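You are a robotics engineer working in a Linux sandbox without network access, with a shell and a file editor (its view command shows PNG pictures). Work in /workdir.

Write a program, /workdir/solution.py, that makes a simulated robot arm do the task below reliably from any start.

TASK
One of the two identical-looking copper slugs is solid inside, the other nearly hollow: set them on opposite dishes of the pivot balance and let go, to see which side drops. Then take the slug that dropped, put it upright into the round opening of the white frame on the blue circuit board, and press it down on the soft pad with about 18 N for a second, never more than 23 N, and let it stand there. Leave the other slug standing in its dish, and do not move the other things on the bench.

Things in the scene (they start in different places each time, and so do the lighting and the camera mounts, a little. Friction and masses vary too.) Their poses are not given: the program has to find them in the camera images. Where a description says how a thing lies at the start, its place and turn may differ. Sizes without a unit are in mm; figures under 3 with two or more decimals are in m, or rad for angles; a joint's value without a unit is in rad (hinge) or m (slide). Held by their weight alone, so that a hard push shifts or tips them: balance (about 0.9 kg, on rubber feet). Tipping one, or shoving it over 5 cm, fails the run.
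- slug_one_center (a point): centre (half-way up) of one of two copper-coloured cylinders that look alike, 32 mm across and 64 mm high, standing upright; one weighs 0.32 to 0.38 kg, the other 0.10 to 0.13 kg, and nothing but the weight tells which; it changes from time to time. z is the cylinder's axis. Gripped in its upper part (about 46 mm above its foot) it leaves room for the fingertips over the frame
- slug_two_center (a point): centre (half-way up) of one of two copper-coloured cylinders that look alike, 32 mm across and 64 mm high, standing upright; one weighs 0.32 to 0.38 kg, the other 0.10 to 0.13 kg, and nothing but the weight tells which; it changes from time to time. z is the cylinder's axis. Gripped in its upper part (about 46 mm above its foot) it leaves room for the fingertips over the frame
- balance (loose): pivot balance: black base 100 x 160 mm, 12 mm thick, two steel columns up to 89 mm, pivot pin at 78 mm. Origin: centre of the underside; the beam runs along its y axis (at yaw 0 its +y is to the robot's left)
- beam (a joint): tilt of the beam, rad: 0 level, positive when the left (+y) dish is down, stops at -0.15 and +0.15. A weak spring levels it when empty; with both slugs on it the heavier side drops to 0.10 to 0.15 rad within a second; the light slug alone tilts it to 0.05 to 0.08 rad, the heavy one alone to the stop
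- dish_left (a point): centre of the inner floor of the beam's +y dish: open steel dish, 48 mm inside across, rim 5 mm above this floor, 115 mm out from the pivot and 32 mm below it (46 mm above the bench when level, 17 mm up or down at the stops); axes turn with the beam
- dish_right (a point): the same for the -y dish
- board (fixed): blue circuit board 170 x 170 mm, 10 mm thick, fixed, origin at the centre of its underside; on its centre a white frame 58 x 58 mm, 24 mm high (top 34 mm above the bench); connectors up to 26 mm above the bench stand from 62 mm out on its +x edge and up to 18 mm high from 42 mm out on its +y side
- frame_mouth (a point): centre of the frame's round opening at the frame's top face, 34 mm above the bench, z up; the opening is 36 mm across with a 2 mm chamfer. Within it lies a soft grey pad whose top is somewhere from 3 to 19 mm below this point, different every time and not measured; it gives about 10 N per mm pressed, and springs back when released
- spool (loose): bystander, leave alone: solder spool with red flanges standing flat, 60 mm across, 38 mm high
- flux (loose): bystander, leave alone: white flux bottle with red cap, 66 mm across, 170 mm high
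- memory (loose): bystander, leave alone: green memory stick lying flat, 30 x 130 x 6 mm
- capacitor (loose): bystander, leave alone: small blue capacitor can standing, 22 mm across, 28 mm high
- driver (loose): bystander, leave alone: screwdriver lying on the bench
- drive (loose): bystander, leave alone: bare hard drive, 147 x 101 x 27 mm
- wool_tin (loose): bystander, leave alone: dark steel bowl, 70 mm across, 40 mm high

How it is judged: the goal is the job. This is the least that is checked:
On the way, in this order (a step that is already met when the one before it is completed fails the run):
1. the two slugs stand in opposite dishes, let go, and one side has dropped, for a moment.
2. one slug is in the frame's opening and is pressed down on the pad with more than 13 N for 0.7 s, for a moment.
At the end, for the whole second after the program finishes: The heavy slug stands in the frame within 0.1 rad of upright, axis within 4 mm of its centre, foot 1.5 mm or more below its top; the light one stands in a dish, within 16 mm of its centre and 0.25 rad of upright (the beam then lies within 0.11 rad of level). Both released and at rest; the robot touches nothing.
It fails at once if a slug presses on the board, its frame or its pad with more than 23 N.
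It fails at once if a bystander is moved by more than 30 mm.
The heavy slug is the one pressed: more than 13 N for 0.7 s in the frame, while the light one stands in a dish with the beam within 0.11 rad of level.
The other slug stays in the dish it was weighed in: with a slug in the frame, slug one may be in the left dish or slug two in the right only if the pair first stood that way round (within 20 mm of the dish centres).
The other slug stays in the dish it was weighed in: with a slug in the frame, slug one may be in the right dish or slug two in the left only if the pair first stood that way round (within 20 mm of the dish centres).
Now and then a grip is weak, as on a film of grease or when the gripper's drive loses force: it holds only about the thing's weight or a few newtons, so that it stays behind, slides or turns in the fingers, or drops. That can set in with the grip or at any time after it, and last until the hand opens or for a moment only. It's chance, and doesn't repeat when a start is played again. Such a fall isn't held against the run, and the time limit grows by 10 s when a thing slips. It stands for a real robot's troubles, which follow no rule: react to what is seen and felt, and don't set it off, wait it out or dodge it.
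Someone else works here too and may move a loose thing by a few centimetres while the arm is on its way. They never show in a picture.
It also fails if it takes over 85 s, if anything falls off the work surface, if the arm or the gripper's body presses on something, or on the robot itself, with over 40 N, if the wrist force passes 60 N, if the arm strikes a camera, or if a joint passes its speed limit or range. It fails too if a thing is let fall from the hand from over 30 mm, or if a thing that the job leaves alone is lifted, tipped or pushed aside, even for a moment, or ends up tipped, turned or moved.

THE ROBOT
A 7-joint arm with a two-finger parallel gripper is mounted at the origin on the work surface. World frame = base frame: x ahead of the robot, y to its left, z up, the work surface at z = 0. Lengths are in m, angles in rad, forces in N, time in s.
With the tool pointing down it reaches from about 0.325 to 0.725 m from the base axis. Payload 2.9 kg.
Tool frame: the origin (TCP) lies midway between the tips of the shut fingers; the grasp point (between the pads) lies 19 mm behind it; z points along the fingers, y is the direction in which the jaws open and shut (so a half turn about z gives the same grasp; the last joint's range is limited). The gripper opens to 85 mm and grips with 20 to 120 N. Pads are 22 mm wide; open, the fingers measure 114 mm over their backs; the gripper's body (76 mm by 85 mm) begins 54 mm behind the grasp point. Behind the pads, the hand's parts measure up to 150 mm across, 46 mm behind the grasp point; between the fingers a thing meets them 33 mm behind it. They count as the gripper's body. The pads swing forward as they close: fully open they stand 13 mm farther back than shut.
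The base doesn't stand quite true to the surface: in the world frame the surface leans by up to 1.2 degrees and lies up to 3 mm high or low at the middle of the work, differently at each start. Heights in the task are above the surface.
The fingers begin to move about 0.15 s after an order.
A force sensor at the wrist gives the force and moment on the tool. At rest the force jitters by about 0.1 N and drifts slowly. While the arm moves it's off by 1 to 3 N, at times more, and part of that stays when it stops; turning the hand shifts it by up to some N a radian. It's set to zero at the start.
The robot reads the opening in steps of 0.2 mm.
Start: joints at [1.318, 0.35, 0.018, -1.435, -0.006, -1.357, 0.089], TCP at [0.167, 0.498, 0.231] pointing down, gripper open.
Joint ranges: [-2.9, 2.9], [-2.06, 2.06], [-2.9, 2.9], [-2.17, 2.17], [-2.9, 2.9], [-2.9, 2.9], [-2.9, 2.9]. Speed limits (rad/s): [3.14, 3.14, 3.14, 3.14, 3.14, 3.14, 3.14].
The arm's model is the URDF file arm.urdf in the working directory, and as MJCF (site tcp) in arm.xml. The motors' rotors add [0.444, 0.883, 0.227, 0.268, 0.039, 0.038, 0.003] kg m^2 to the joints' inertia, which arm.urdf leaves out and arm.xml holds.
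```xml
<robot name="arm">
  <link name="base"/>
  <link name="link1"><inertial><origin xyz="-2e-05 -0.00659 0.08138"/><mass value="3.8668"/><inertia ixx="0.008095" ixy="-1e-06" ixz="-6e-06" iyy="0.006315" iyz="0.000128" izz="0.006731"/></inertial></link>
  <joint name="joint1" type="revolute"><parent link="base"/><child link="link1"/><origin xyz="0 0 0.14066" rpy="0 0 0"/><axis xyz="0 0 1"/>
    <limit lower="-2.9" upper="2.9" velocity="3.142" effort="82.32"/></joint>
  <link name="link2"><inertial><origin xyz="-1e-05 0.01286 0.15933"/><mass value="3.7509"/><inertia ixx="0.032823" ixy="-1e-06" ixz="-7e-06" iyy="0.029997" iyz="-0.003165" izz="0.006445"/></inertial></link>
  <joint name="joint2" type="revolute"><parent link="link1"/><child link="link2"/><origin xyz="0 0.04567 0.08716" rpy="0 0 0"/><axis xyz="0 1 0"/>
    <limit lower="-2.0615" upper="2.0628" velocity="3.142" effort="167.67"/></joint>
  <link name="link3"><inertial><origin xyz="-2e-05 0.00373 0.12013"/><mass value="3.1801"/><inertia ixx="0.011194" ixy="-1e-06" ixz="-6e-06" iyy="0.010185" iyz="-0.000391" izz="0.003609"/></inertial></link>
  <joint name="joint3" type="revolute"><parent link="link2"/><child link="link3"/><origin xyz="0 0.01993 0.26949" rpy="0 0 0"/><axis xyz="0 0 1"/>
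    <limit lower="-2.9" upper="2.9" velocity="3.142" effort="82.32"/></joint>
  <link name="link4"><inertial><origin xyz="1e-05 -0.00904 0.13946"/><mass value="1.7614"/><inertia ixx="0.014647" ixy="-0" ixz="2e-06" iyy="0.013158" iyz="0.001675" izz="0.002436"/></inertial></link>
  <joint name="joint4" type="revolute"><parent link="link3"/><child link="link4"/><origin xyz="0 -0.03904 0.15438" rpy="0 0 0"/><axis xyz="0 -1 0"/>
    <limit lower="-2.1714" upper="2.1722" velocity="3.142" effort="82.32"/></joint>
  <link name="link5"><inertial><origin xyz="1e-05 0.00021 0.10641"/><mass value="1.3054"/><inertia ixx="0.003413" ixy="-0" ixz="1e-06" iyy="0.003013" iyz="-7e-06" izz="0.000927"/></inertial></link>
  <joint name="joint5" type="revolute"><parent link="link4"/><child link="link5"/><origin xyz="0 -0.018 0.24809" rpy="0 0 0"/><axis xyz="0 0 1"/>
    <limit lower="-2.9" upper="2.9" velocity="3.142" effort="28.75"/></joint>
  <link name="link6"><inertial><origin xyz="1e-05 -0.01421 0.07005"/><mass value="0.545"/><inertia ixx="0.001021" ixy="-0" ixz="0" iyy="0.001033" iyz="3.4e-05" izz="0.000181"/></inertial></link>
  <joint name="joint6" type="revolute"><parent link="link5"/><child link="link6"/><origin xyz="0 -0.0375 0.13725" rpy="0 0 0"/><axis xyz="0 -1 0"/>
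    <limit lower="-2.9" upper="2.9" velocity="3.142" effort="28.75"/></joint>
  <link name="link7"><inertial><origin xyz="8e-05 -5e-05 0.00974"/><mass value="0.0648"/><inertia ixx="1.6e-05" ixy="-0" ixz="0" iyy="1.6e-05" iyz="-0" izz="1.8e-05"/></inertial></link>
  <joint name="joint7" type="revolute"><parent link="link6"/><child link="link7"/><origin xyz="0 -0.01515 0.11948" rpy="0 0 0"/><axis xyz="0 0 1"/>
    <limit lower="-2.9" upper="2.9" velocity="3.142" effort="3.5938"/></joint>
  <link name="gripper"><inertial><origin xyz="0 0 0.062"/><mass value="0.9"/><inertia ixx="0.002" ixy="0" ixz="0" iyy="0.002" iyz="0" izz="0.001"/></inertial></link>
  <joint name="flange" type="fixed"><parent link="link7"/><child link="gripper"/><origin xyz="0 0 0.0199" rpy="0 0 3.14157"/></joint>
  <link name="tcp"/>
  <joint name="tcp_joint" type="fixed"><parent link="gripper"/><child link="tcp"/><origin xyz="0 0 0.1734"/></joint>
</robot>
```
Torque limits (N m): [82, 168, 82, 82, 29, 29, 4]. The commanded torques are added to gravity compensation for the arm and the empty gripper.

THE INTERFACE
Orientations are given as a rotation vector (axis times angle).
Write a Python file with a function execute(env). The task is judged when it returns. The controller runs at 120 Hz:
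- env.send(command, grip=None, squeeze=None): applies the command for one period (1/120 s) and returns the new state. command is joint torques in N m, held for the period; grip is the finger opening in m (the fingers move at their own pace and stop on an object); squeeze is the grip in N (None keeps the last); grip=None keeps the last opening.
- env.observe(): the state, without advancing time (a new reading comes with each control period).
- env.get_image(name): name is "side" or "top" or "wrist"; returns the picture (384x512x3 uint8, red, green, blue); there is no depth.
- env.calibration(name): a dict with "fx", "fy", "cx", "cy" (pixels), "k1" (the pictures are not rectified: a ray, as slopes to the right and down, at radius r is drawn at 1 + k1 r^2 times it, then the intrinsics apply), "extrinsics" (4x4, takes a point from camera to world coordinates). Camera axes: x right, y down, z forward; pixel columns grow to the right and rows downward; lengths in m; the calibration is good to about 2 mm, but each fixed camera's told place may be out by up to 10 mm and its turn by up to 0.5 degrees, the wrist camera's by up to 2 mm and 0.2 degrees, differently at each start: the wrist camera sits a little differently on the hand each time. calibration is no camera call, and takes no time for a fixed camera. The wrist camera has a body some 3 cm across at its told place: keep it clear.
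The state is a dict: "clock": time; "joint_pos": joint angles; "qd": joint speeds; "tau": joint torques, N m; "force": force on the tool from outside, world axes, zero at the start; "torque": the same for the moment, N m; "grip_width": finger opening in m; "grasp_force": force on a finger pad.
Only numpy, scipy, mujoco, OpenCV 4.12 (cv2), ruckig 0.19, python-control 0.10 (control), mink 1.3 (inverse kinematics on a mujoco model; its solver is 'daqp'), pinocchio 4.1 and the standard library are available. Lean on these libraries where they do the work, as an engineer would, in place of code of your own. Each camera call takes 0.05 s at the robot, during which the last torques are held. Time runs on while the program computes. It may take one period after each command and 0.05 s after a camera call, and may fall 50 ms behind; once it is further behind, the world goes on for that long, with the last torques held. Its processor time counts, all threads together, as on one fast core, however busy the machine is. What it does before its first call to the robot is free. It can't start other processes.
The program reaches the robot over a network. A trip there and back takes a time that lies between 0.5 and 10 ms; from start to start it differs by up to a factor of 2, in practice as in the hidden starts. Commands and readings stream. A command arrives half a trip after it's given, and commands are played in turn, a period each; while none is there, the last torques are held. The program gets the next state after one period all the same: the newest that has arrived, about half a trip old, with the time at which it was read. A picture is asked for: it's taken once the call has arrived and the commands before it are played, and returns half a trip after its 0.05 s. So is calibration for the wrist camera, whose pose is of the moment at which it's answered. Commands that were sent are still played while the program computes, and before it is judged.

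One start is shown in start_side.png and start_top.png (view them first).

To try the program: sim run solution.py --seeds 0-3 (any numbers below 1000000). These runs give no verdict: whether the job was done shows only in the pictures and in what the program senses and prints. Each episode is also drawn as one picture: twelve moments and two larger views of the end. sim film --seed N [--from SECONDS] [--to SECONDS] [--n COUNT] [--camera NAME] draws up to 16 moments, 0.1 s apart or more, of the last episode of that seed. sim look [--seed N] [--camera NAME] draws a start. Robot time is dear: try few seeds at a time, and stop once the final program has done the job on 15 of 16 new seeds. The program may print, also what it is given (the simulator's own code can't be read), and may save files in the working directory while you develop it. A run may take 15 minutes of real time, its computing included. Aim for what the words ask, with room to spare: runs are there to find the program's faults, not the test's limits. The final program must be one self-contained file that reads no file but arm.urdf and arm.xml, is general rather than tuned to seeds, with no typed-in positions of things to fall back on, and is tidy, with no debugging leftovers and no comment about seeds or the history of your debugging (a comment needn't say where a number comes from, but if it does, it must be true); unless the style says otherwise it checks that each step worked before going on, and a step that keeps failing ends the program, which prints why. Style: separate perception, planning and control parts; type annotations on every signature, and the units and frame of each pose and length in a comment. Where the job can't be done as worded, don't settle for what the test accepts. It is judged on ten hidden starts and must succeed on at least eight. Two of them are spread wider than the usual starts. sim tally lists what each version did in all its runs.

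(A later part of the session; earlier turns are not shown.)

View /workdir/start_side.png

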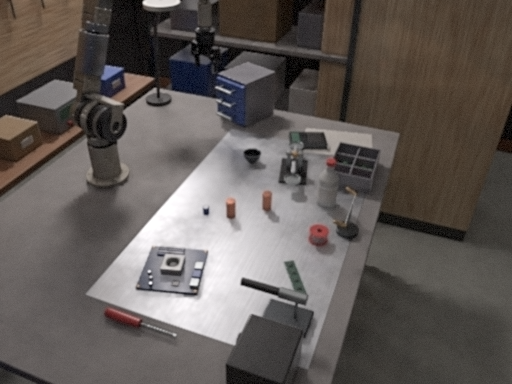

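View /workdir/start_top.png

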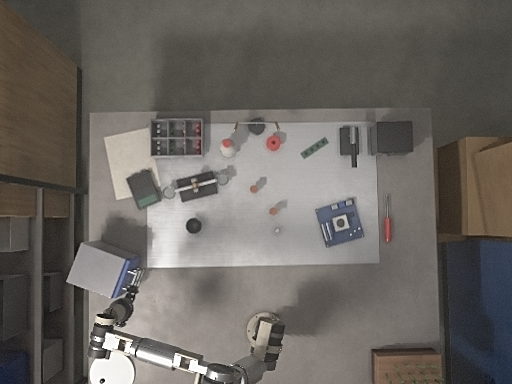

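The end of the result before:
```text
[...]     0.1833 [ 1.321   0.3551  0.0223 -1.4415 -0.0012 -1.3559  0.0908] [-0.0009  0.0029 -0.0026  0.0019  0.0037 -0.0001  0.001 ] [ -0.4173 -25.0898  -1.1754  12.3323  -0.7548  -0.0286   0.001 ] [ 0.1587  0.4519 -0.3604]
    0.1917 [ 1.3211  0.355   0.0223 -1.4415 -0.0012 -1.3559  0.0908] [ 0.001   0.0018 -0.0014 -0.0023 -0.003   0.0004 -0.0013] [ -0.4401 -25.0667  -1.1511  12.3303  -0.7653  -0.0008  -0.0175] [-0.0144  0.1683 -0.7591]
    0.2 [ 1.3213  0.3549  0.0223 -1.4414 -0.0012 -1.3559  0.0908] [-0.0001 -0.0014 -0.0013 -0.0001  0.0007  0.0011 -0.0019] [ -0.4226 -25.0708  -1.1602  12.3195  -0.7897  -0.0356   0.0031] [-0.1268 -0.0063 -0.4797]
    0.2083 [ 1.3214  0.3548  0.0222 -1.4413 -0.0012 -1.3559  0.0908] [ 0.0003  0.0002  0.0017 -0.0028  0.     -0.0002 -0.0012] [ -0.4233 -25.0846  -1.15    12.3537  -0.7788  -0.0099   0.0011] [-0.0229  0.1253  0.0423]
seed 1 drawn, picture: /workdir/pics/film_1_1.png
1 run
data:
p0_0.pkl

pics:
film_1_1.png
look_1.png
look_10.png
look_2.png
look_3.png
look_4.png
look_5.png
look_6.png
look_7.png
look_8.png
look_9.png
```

```bash
cd /workdir; cat > dev/geo.py <<'E'
import numpy as np,pickle,cv2
def ray(c,u,v):
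    x=np.array([(u-c['cx'])/c['fx'],(v-c['cy'])/c['fy']]);y=x.copy()
    for _ in range(5): y=x/(1+c['k1']*y@y)
    E=c['extrinsics'];return E[:3,3],E[:3,:3]@np.r_[y,1]
def onz(c,u,v,z):
    o,d=ray(c,u,v);return o+d*(z-o[2])/d[2]
def tri(rs):
    A=0;b=0
    for o,d in rs:
        d=d/np.linalg.norm(d);P=np.eye(3)-np.outer(d,d);A=A+P;b=b+P@o
    return np.linalg.solve(A,b)
E
python -c "
import sys;sys.path.insert(0,'dev')
from geo import *
np.set_printoptions(precision=3,suppress=True)
o=pickle.load(open('data/p0_0.pkl','rb'))
c=o['top'][0]
for n,(u,v),z in [('bal',(216,206),.08),('dl',(164,220),.05),('dr',(271,193),.05),('s1',(320,200),.064),('s2',(294,236),.064),('fr',(526,197),.034),('flux',(309,110),.17),('cab',(120,332),.18)]:
    print(n,onz(c,80+u/2,90+v/2,z))
cv2.imwrite('/tmp/a.png',np.hstack([cv2.resize(o[n][1][:,:,::-1],None,fx=1.8,fy=1.8) for n in ['top','side']]))
"
```

View /tmp/a.png

```text
bal [0.569 0.326 0.08 ]
dl [0.543 0.441 0.05 ]
dr [0.596 0.215 0.05 ]
s1 [0.578 0.111 0.064]
s2 [0.504 0.166 0.064]
fr [ 0.577 -0.325  0.034]
flux [0.751 0.125 0.17 ]
cab [0.32  0.501 0.18 ]
```

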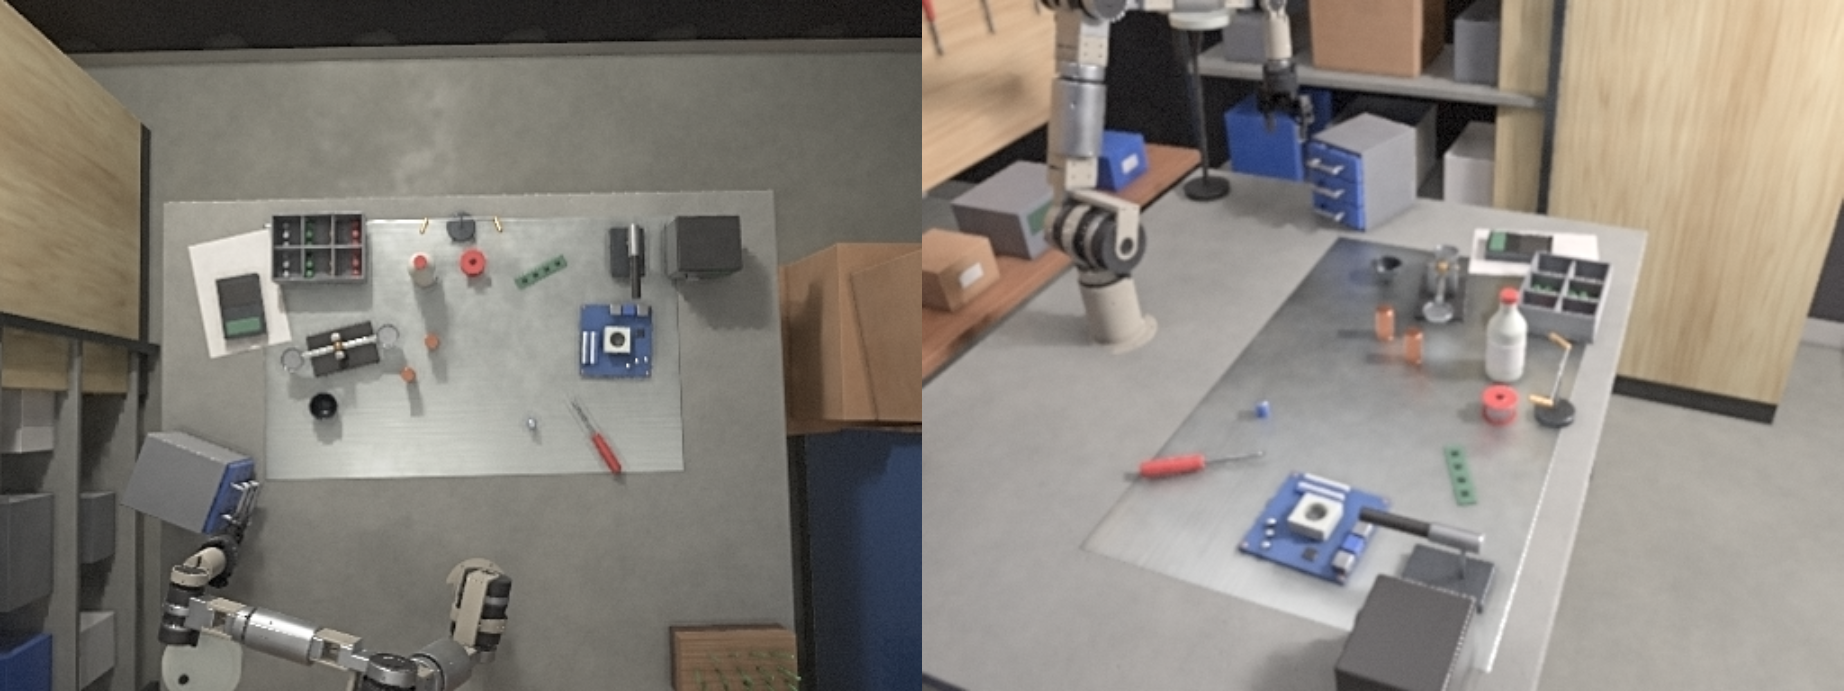

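```bash
cd /workdir; cat > dev/p1.py <<'E'
import numpy as np, pickle, mujoco, time, mink, ruckig
from scipy.spatial.transform import Rotation as Rot
DT=1/120
def down(yaw): return Rot.from_euler('z',yaw).as_matrix()@np.diag([1.,-1,-1])
class R:
    def __init__(s):
        s.m=mujoco.MjModel.from_xml_path('arm.xml');s.m.opt.gravity[:]=0;s.d=mujoco.MjData(s.m)
        s.cfg=mink.Configuration(s.m)
        s.task=mink.FrameTask('tcp','site',1.0,1.0);s.post=mink.PostureTask(s.m,cost=[0,0,2e-2,0,0,0,0],gain=0.02)
        s.post.set_target(np.zeros(7))
        s.log=[];s.I=np.zeros(7);s.grip=None;s.sq=None;s.pics=[];s.tag=''
    def start(s,env):
        s.env=env;s.s=env.observe();s.q=s.s['joint_pos'].copy();s.qd=np.zeros(7);s.cfg.update(s.q)
        s.p,s.R=s.fk(s.q)
    def fk(s,q):
        s.d.qpos[:]=q;mujoco.mj_kinematics(s.m,s.d);return s.d.site_xpos[0].copy(),s.d.site_xmat[0].reshape(3,3).copy()
    def tick(s,p,R):
        t0=time.process_time()
        s.p,s.R=p,R
        s.task.set_target(mink.SE3.from_rotation_and_translation(mink.SO3.from_matrix(R),p))
        v=mink.solve_ik(s.cfg,[s.task,s.post],DT,'daqp',damping=1e-6);s.cfg.integrate_inplace(v,DT)
        qdd=(v-s.qd)/DT; qr=s.q.copy(); vr=(v+s.qd)/2
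        s.q=s.cfg.q;s.qd=v
        q=s.s['joint_pos'];qd=s.s['qd']
        s.d.qpos[:]=q;s.d.qvel[:]=vr;mujoco.mj_forward(s.m,s.d)
        M=np.zeros((7,7));mujoco.mj_fullM(s.m,s.d,M) if False else None
        w=18.
        e=qr-vr*0.008-q;ed=vr-qdd*0.008-qd
        def mul(a):
            o=np.zeros(7);mujoco.mj_mulM(s.m,s.d,o,a);return o
        kx=np.array([100,100,100,100,30,30,3.]);
        P=mul(w*w*e)+kx*e
        s.I+=P*DT*4
        u=mul(qdd+1.6*w*ed)+P+kx*0.02*ed+s.I+s.d.qfrc_bias
        tc=time.process_time()-t0
        s.log.append(dict(s.s,qr=qr,vr=vr,u=u,I=s.I.copy(),p=p,pa=s.d.site_xpos[0].copy(),tc=tc,tag=s.tag,qdd=qdd))
        s.s=s.env.send(u,s.grip,s.sq)
    def hold(s,T):
        for _ in range(int(T/DT)): s.tick(s.p,s.R)
    def move(s,p,R,v=0.4,a=1.2):
        p=np.array(p,float);p0,R0=s.p,s.R;rv=Rot.from_matrix(R@R0.T).as_rotvec()
        L=max(np.linalg.norm(p-p0),np.linalg.norm(rv)*0.25,1e-6)
        i=ruckig.InputParameter(1);i.target_position=[L];i.max_velocity=[v];i.max_acceleration=[a];i.max_jerk=[a*6]
        tr=ruckig.Trajectory(1);ruckig.Ruckig(1).calculate(i,tr)
        for t in np.arange(DT,tr.duration+DT,DT):
            f=tr.at_time(min(t,tr.duration))[0][0]/L
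            s.tick(p0+f*(p-p0),Rot.from_rotvec(f*rv).as_matrix()@R0)
    def snap(s,n='wrist'):
        s.hold(0.4);q=s.s['joint_pos'];im=s.env.get_image(n);c=s.env.calibration(n);s.s=s.env.observe()
        s.pics.append(dict(im=im,c=c,q=q,q2=s.s['joint_pos'],T=s.fk(q),n=n))
def execute(env):
    r=R();r.start(env)
    r.hold(0.5)
    r.move([0.2,0.42,0.3],r.R)
    r.move([0.5,0.3,0.25],down(0.23));r.snap()
    r.move([0.596,0.215,0.16],down(0.23+np.pi/2));r.snap()
    r.move([0.596,0.215,0.16],down(0.23));r.snap()
    r.move([0.596,0.215,0.16],down(0.23-np.pi/2));r.snap()
    r.move([0.577,-0.325,0.18],down(-np.pi/2));r.snap()
    r.move([0.577,-0.325,0.08],down(-np.pi/2));r.snap()
    r.move([0.577,-0.325,0.08],down(0));r.snap()
    r.move([0.577,-0.325,0.18],down(0))
    r.move([0.578,0.111,0.18],down(0));r.snap()
    r.move([0.578,0.111,0.10],down(0));r.snap()
    r.tag='slow'
    r.move([0.578,0.111,0.085],down(0),0.01);r.hold(0.5)
    r.move([0.578,0.111,0.12],down(0),0.04);r.hold(0.5)
    r.grip=0.0;r.hold(1.2);r.snap()
    pickle.dump((r.log,r.pics),open('data/p1.pkl','wb'))
E
sim run dev/p1.py --seeds 1
cat > dev/pl.py <<'E'
import numpy as np,cv2
def plot(t,panels,fn,W=1700,H=200):
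    out=[]
    cols=[(0,0,220),(0,150,0),(220,0,0),(0,160,200),(200,0,200),(160,160,0),(0,0,0)]
    for name,y in panels:
        y=np.array(y,float).reshape(len(t),-1);im=np.full((H,W,3),255,np.uint8);lo,hi=y.min(),y.max()+1e-9
        X=((t-t[0])/(t[-1]-t[0])*(W-1))
        for k in np.arange(np.ceil(t[0]),t[-1]):
            x=int((k-t[0])/(t[-1]-t[0])*(W-1));cv2.line(im,(x,0),(x,H),(225,225,225));cv2.putText(im,'%d'%k,(x,H-3),0,.35,(90,90,90))
        z=int((hi-0)/(hi-lo)*(H-1));cv2.line(im,(0,z),(W,z),(180,180,180))
        for j in range(y.shape[1]): cv2.polylines(im,[np.c_[X,(hi-y[:,j])/(hi-lo)*(H-1)].astype(np.int32)],False,cols[j])
        cv2.putText(im,'%s [%.4g, %.4g]'%(name,lo,hi),(5,15),0,.5,(0,0,0));im[-1]=0;out.append(im)
    cv2.imwrite(fn,np.vstack(out))
E
python -c "
import sys;sys.path.insert(0,'dev')
from pl import *;import pickle
L,P=pickle.load(open('data/p1.pkl','rb'))
g=lambda k:np.array([l[k] for l in L])
print(g('tc').mean(),g('tc').max())
plot(g('clock'),[('p',g('p')),('err mm',1e3*(g('pa')-g('p'))),('I',g('I')[:,:4]),('I',g('I')[:,4:]),('vr',g('vr')),('F',g('force')),('T',g('torque')),('w',g('grip_width'))],'/tmp/a.png')
ims=[p['im'][:,:,::-1] for p in P];ims+=[ims[0]*0]*(12-len(ims))
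cv2.imwrite('/tmp/b.png',np.vstack([np.hstack(ims[i:i+3]) for i in range(0,12,3)]))
np.set_printoptions(precision=5,suppress=True)
for p in P:
    T=np.eye(4);T[:3,3],T[:3,:3]=p['T'];X=np.linalg.inv(T)@p['c']['extrinsics'];print(X[:3,3],X[:3,2],(p['q2']-p['q'])*1e3)
"
```

View /tmp/a.png

View /tmp/b.png

```text
seed 1: ran (25.03 s, 0.09 s of it while the program computed)
  peaks (forces smoothed over 0.04 s; joint_speed as a share of its limit): {'wrist_N': 4.07, 'joint_speed': 0.63}
seed 1 drawn, picture: /workdir/pics/film_2_1.png
1 run
0.0001287740476534311 0.0015778259999998934
[ 0.06577 -0.0099  -0.14262] [-0.2684   0.0013   0.96331] [ 0.08875  0.01481  0.13221  0.01123  0.16787 -3.66813 -0.00463]
[ 0.06831 -0.00989 -0.14292] [-0.2643  -0.00075  0.96444] [ 2.4569  -0.03866  0.57497  0.07731  0.42315  0.06561  6.17543]
[ 0.06631 -0.01046 -0.14289] [-0.26503  0.00187  0.96424] [ 0.03188 -0.02084  0.01803 -0.00543 -0.02342 -0.0071  -6.72499]
[ 0.06654 -0.01045 -0.14287] [-0.26508  0.00182  0.96423] [-0.39915  0.00103  0.05067  0.01097  0.01283 -0.01711 -6.78287]
[ 0.06849 -0.00856 -0.14308] [-0.26485 -0.00111  0.96429] [-3.57133 -0.19717 -0.05019  0.11942 -0.05797 -0.00117 -0.01498]
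[ 0.06739 -0.00927 -0.14292] [-0.26502 -0.00065  0.96424] [-1.7048  -0.04906 -0.0033   0.03526 -0.01445  0.00079  0.8599 ]
[ 0.06569 -0.00808 -0.14288] [-0.26502 -0.0024   0.96424] [-2.29858 -0.01386  0.03961  0.0031   0.01225  0.01153  6.99973]
[ 0.06612 -0.00995 -0.14272] [-0.2672   0.0007   0.96364] [ 0.05447  0.31399  0.01068  0.48358  0.01553 -2.49048  0.00363]
[ 0.06637 -0.01002 -0.14289] [-0.26505  0.0001   0.96423] [ 0.01804 -0.01989  0.00718 -0.02259  0.00859  0.00756 -0.10035]
[ 0.06638 -0.00995 -0.14287] [-0.26508  0.00011  0.96423] [-0.02667  0.01355  0.00346 -0.00738 -0.00913 -0.00953 -0.0006 ]
```

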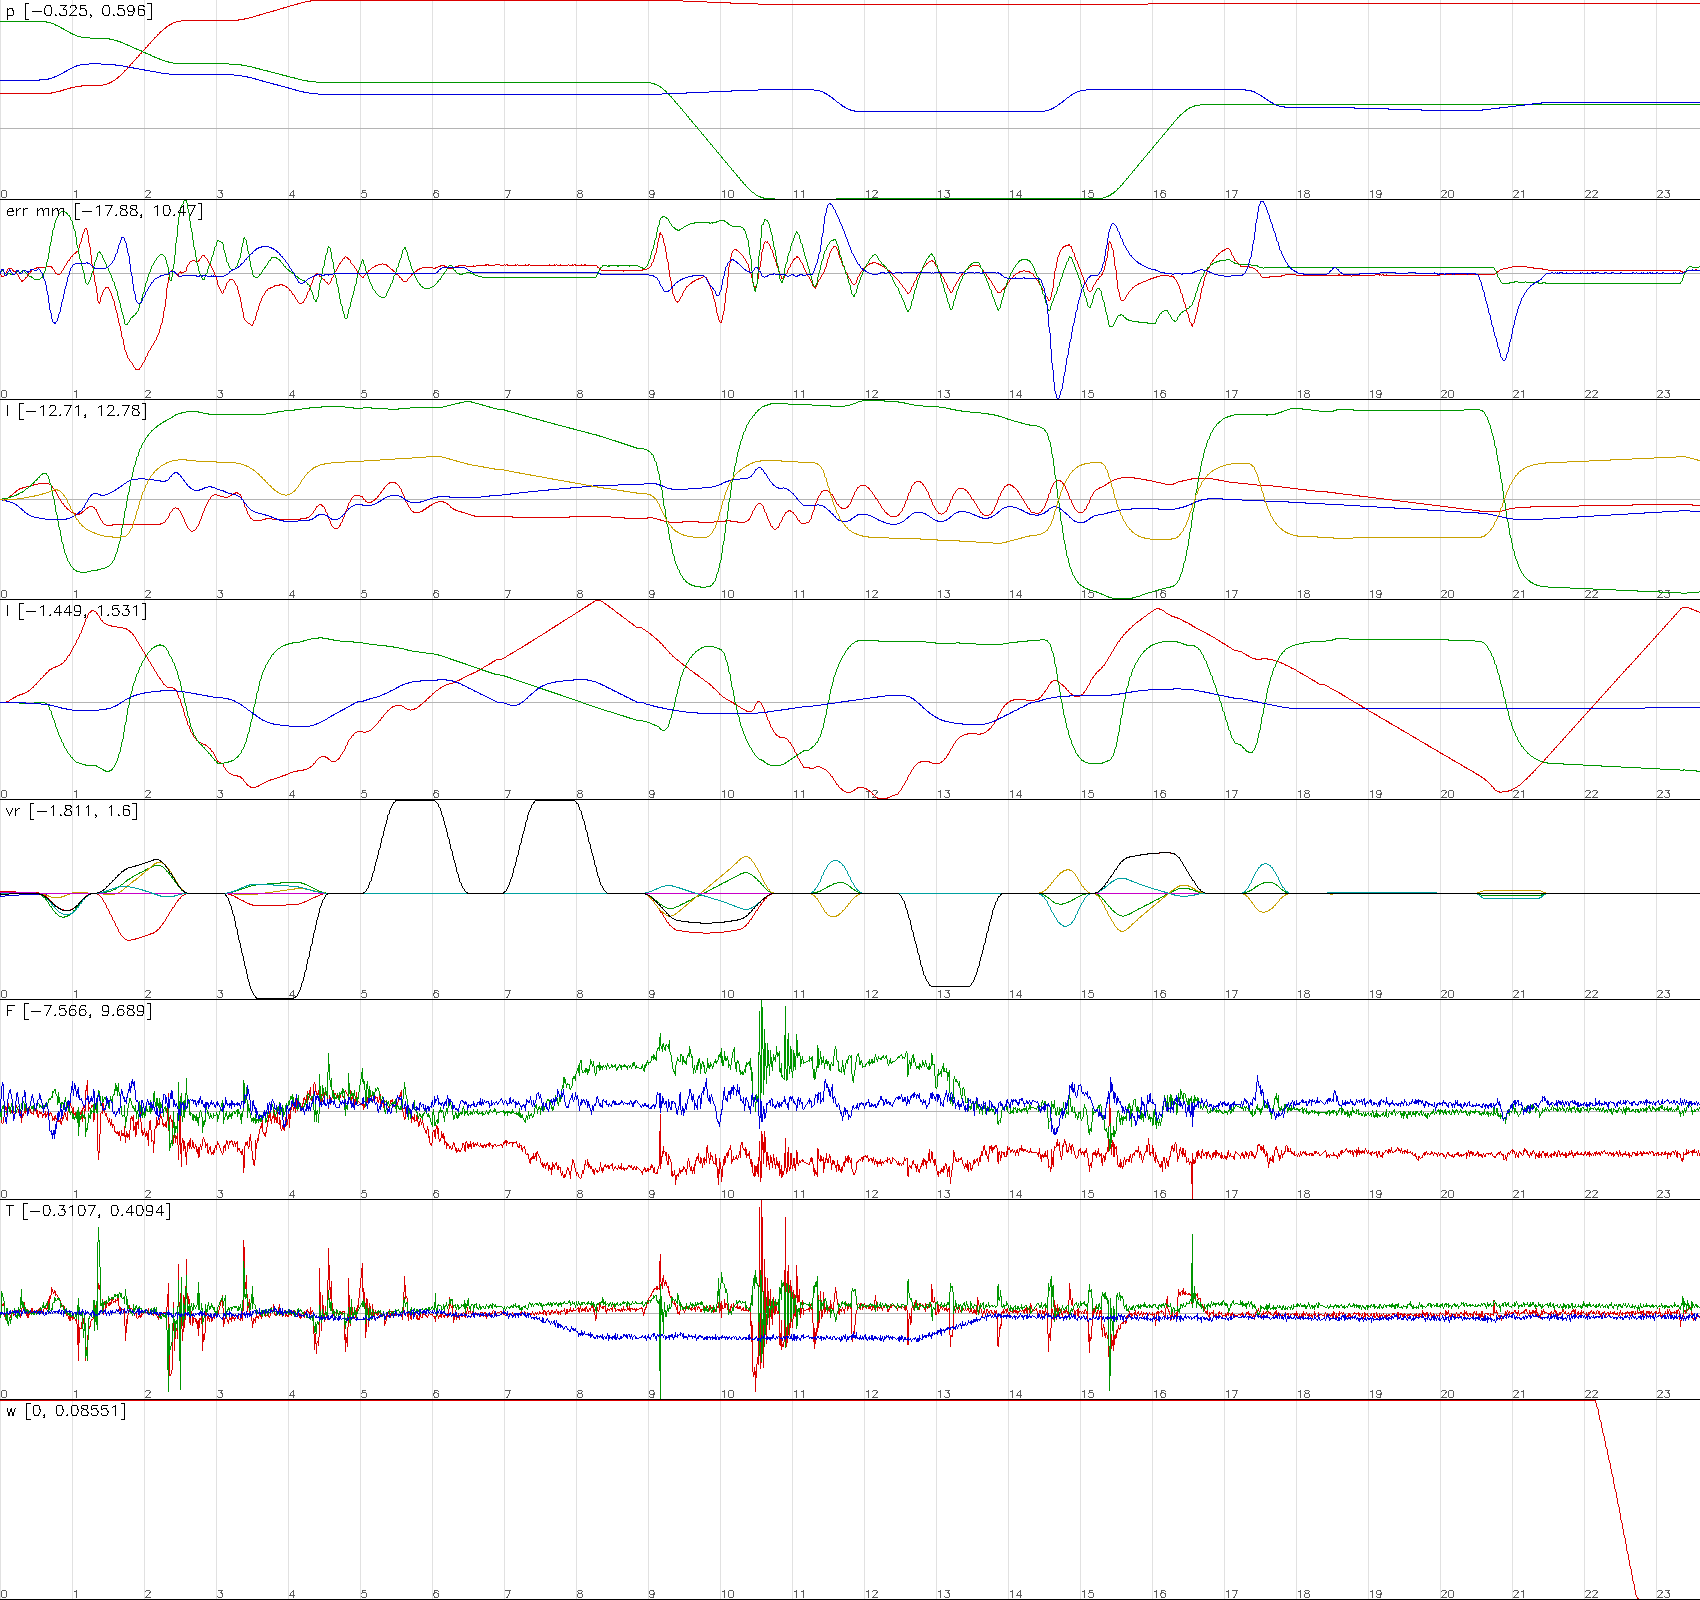

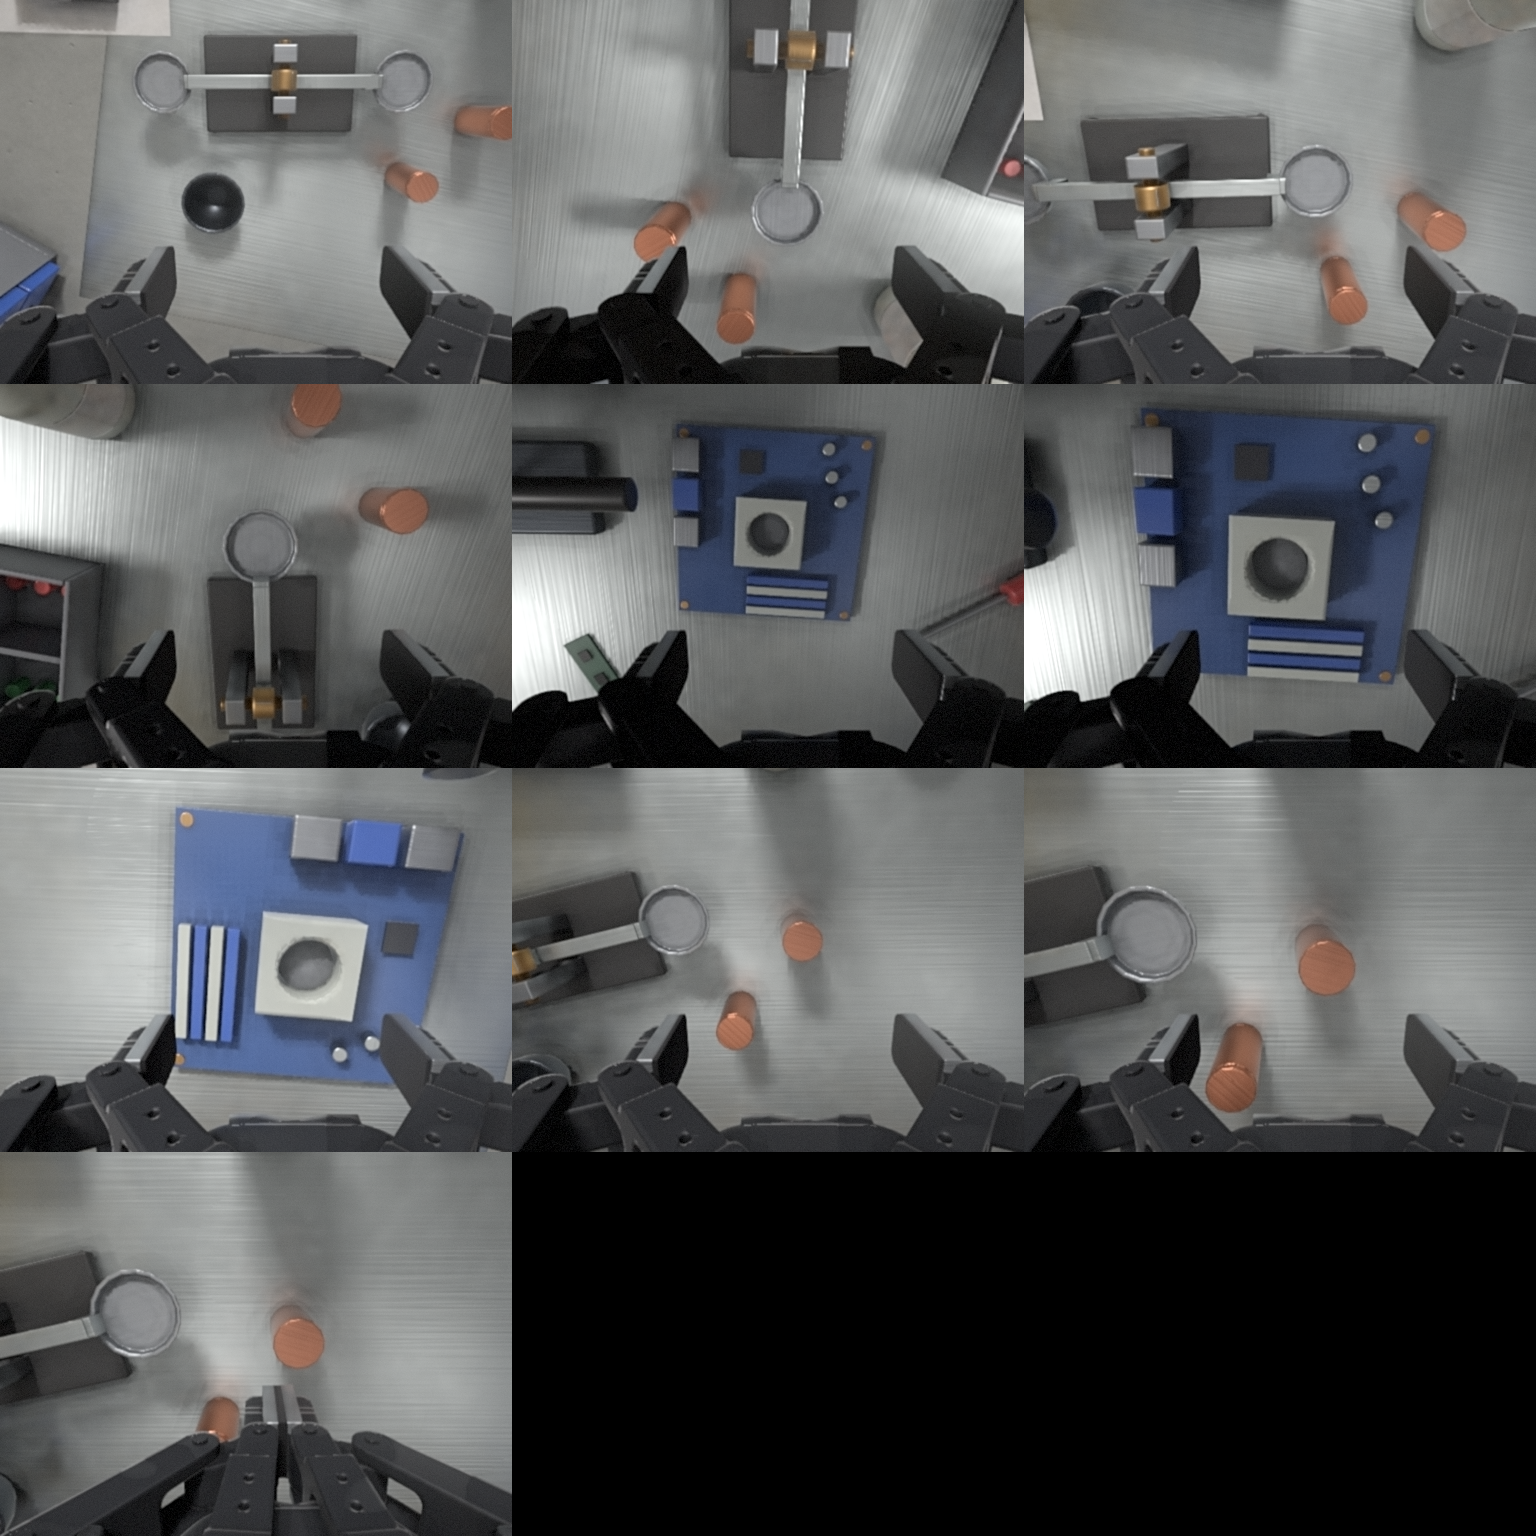

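```bash
cd /workdir; cat > dev/id.py <<'E'
import sys;sys.path.insert(0,'dev')
from pl import *;import pickle,mujoco
np.set_printoptions(precision=3,suppress=True,linewidth=150)
L,P=pickle.load(open('data/p1.pkl','rb'))
g=lambda k:np.array([l[k] for l in L])
t=g('clock');q=g('joint_pos');qd=g('qd');u=g('u');tau=g('tau');qr=g('qr')
print(np.unique(np.round(np.diff(t),4),return_counts=True))
m=mujoco.MjModel.from_xml_path('arm.xml');d=mujoco.MjData(m)
from scipy.signal import savgol_filter as sg
qdd=sg(qd,13,2,deriv=1,delta=1/120,axis=0)
G=[];D=[]
for i in range(len(t)):
    d.qpos[:]=q[i];d.qvel[:]=0;d.qacc[:]=0;mujoco.mj_inverse(m,d);G.append(d.qfrc_inverse.copy())
    d.qvel[:]=qd[i];d.qacc[:]=qdd[i];mujoco.mj_inverse(m,d);D.append(d.qfrc_inverse-G[-1])
G=np.array(G);D=np.array(D);fr=np.roll(u,1,0)-D
for j in range(7):
    k=abs(qd[:,j])>0.03
    if k.sum()<10: continue
    s=np.sign(qd[k,j]);A=np.c_[s,qd[k,j],s*abs(G[k,j]),np.ones(k.sum())]
    x=np.linalg.lstsq(A,fr[k,j],rcond=None)[0];print(j+1,k.sum(),x,np.std(A@x-fr[k,j]),'G',abs(G[k,j]).min(),abs(G[k,j]).max())
k=(t>8.5)&(t<15)
iq=np.cumsum(qd*np.r_[0,np.diff(t)][:,None],0)
plot(t[k],[('e1',(q-qr)[k,0]*1e3),('qd1, dq1',np.c_[qd[k,0],np.gradient(q[:,0],t)[k]]-g('vr')[k,:1]),('q-int qd',((q-iq)[k]-(q-iq)[k][0])[:,[0,2,4]]*1e3),('u1,tau1',np.c_[u[k,0],(tau-G)[k,0]]),('e3,e5',(q-qr)[k][:,[2,4]]*1e3),('u2,tau2',np.c_[u[k,1],(tau-G)[k,1]]),('qd2',np.c_[qd[k,1],np.gradient(q[:,1],t)[k]])],'/tmp/a.png')
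im=np.full((800,1600,3),255,np.uint8)
for j in range(7):
    X=qd[:,j]/abs(qd[:,j]).max()*190+200+400*(j%4);Y=-fr[:,j]/abs(fr[:,j]).max()*190+200+400*(j//4)
    for x,y in zip(X,Y): cv2.circle(im,(int(x),int(y)),1,(0,0,0))
    cv2.putText(im,'%d v%.2f f%.2f'%(j+1,abs(qd[:,j]).max(),abs(fr[:,j]).max()),(400*(j%4),20+400*(j//4)),0,.6,(0,0,255))
cv2.imwrite('/tmp/b.png',im)
E
python dev/id.py
```

View /tmp/a.png

View /tmp/b.png

```text
(array([0.008, 0.008, 0.058, 0.067, 0.067]), array([1841,  919,    2,    1,    6]))
1 867 [ 2.521  1.305  0.    -0.058] 0.9369995880906294 G 0.0 0.0
2 880 [ 4.983  2.337  0.2   -0.055] 0.6039297268174069 G 19.79649011567099 38.05332677961209
3 93 [2.3   3.165 0.467 0.263] 0.6168271377912251 G 0.6437323839867886 2.0970178185026933
4 725 [4.31  1.024 0.051 0.001] 0.21876786914642327 G 11.267132336452823 12.632561537250684
5 103 [ 1.736  0.834 -0.605  0.048] 0.15056654405098943 G 0.6819727326658334 0.7752078169741203
6 719 [ 0.932  0.434  0.751 -0.008] 0.038390556023133036 G 2.9893843962902622e-05 0.06716964137122972
7 1277 [   0.099    0.212 -711.063   -0.   ] 0.002494163952094596 G 4.8947196990001274e-11 1.3721062948404694e-06
```

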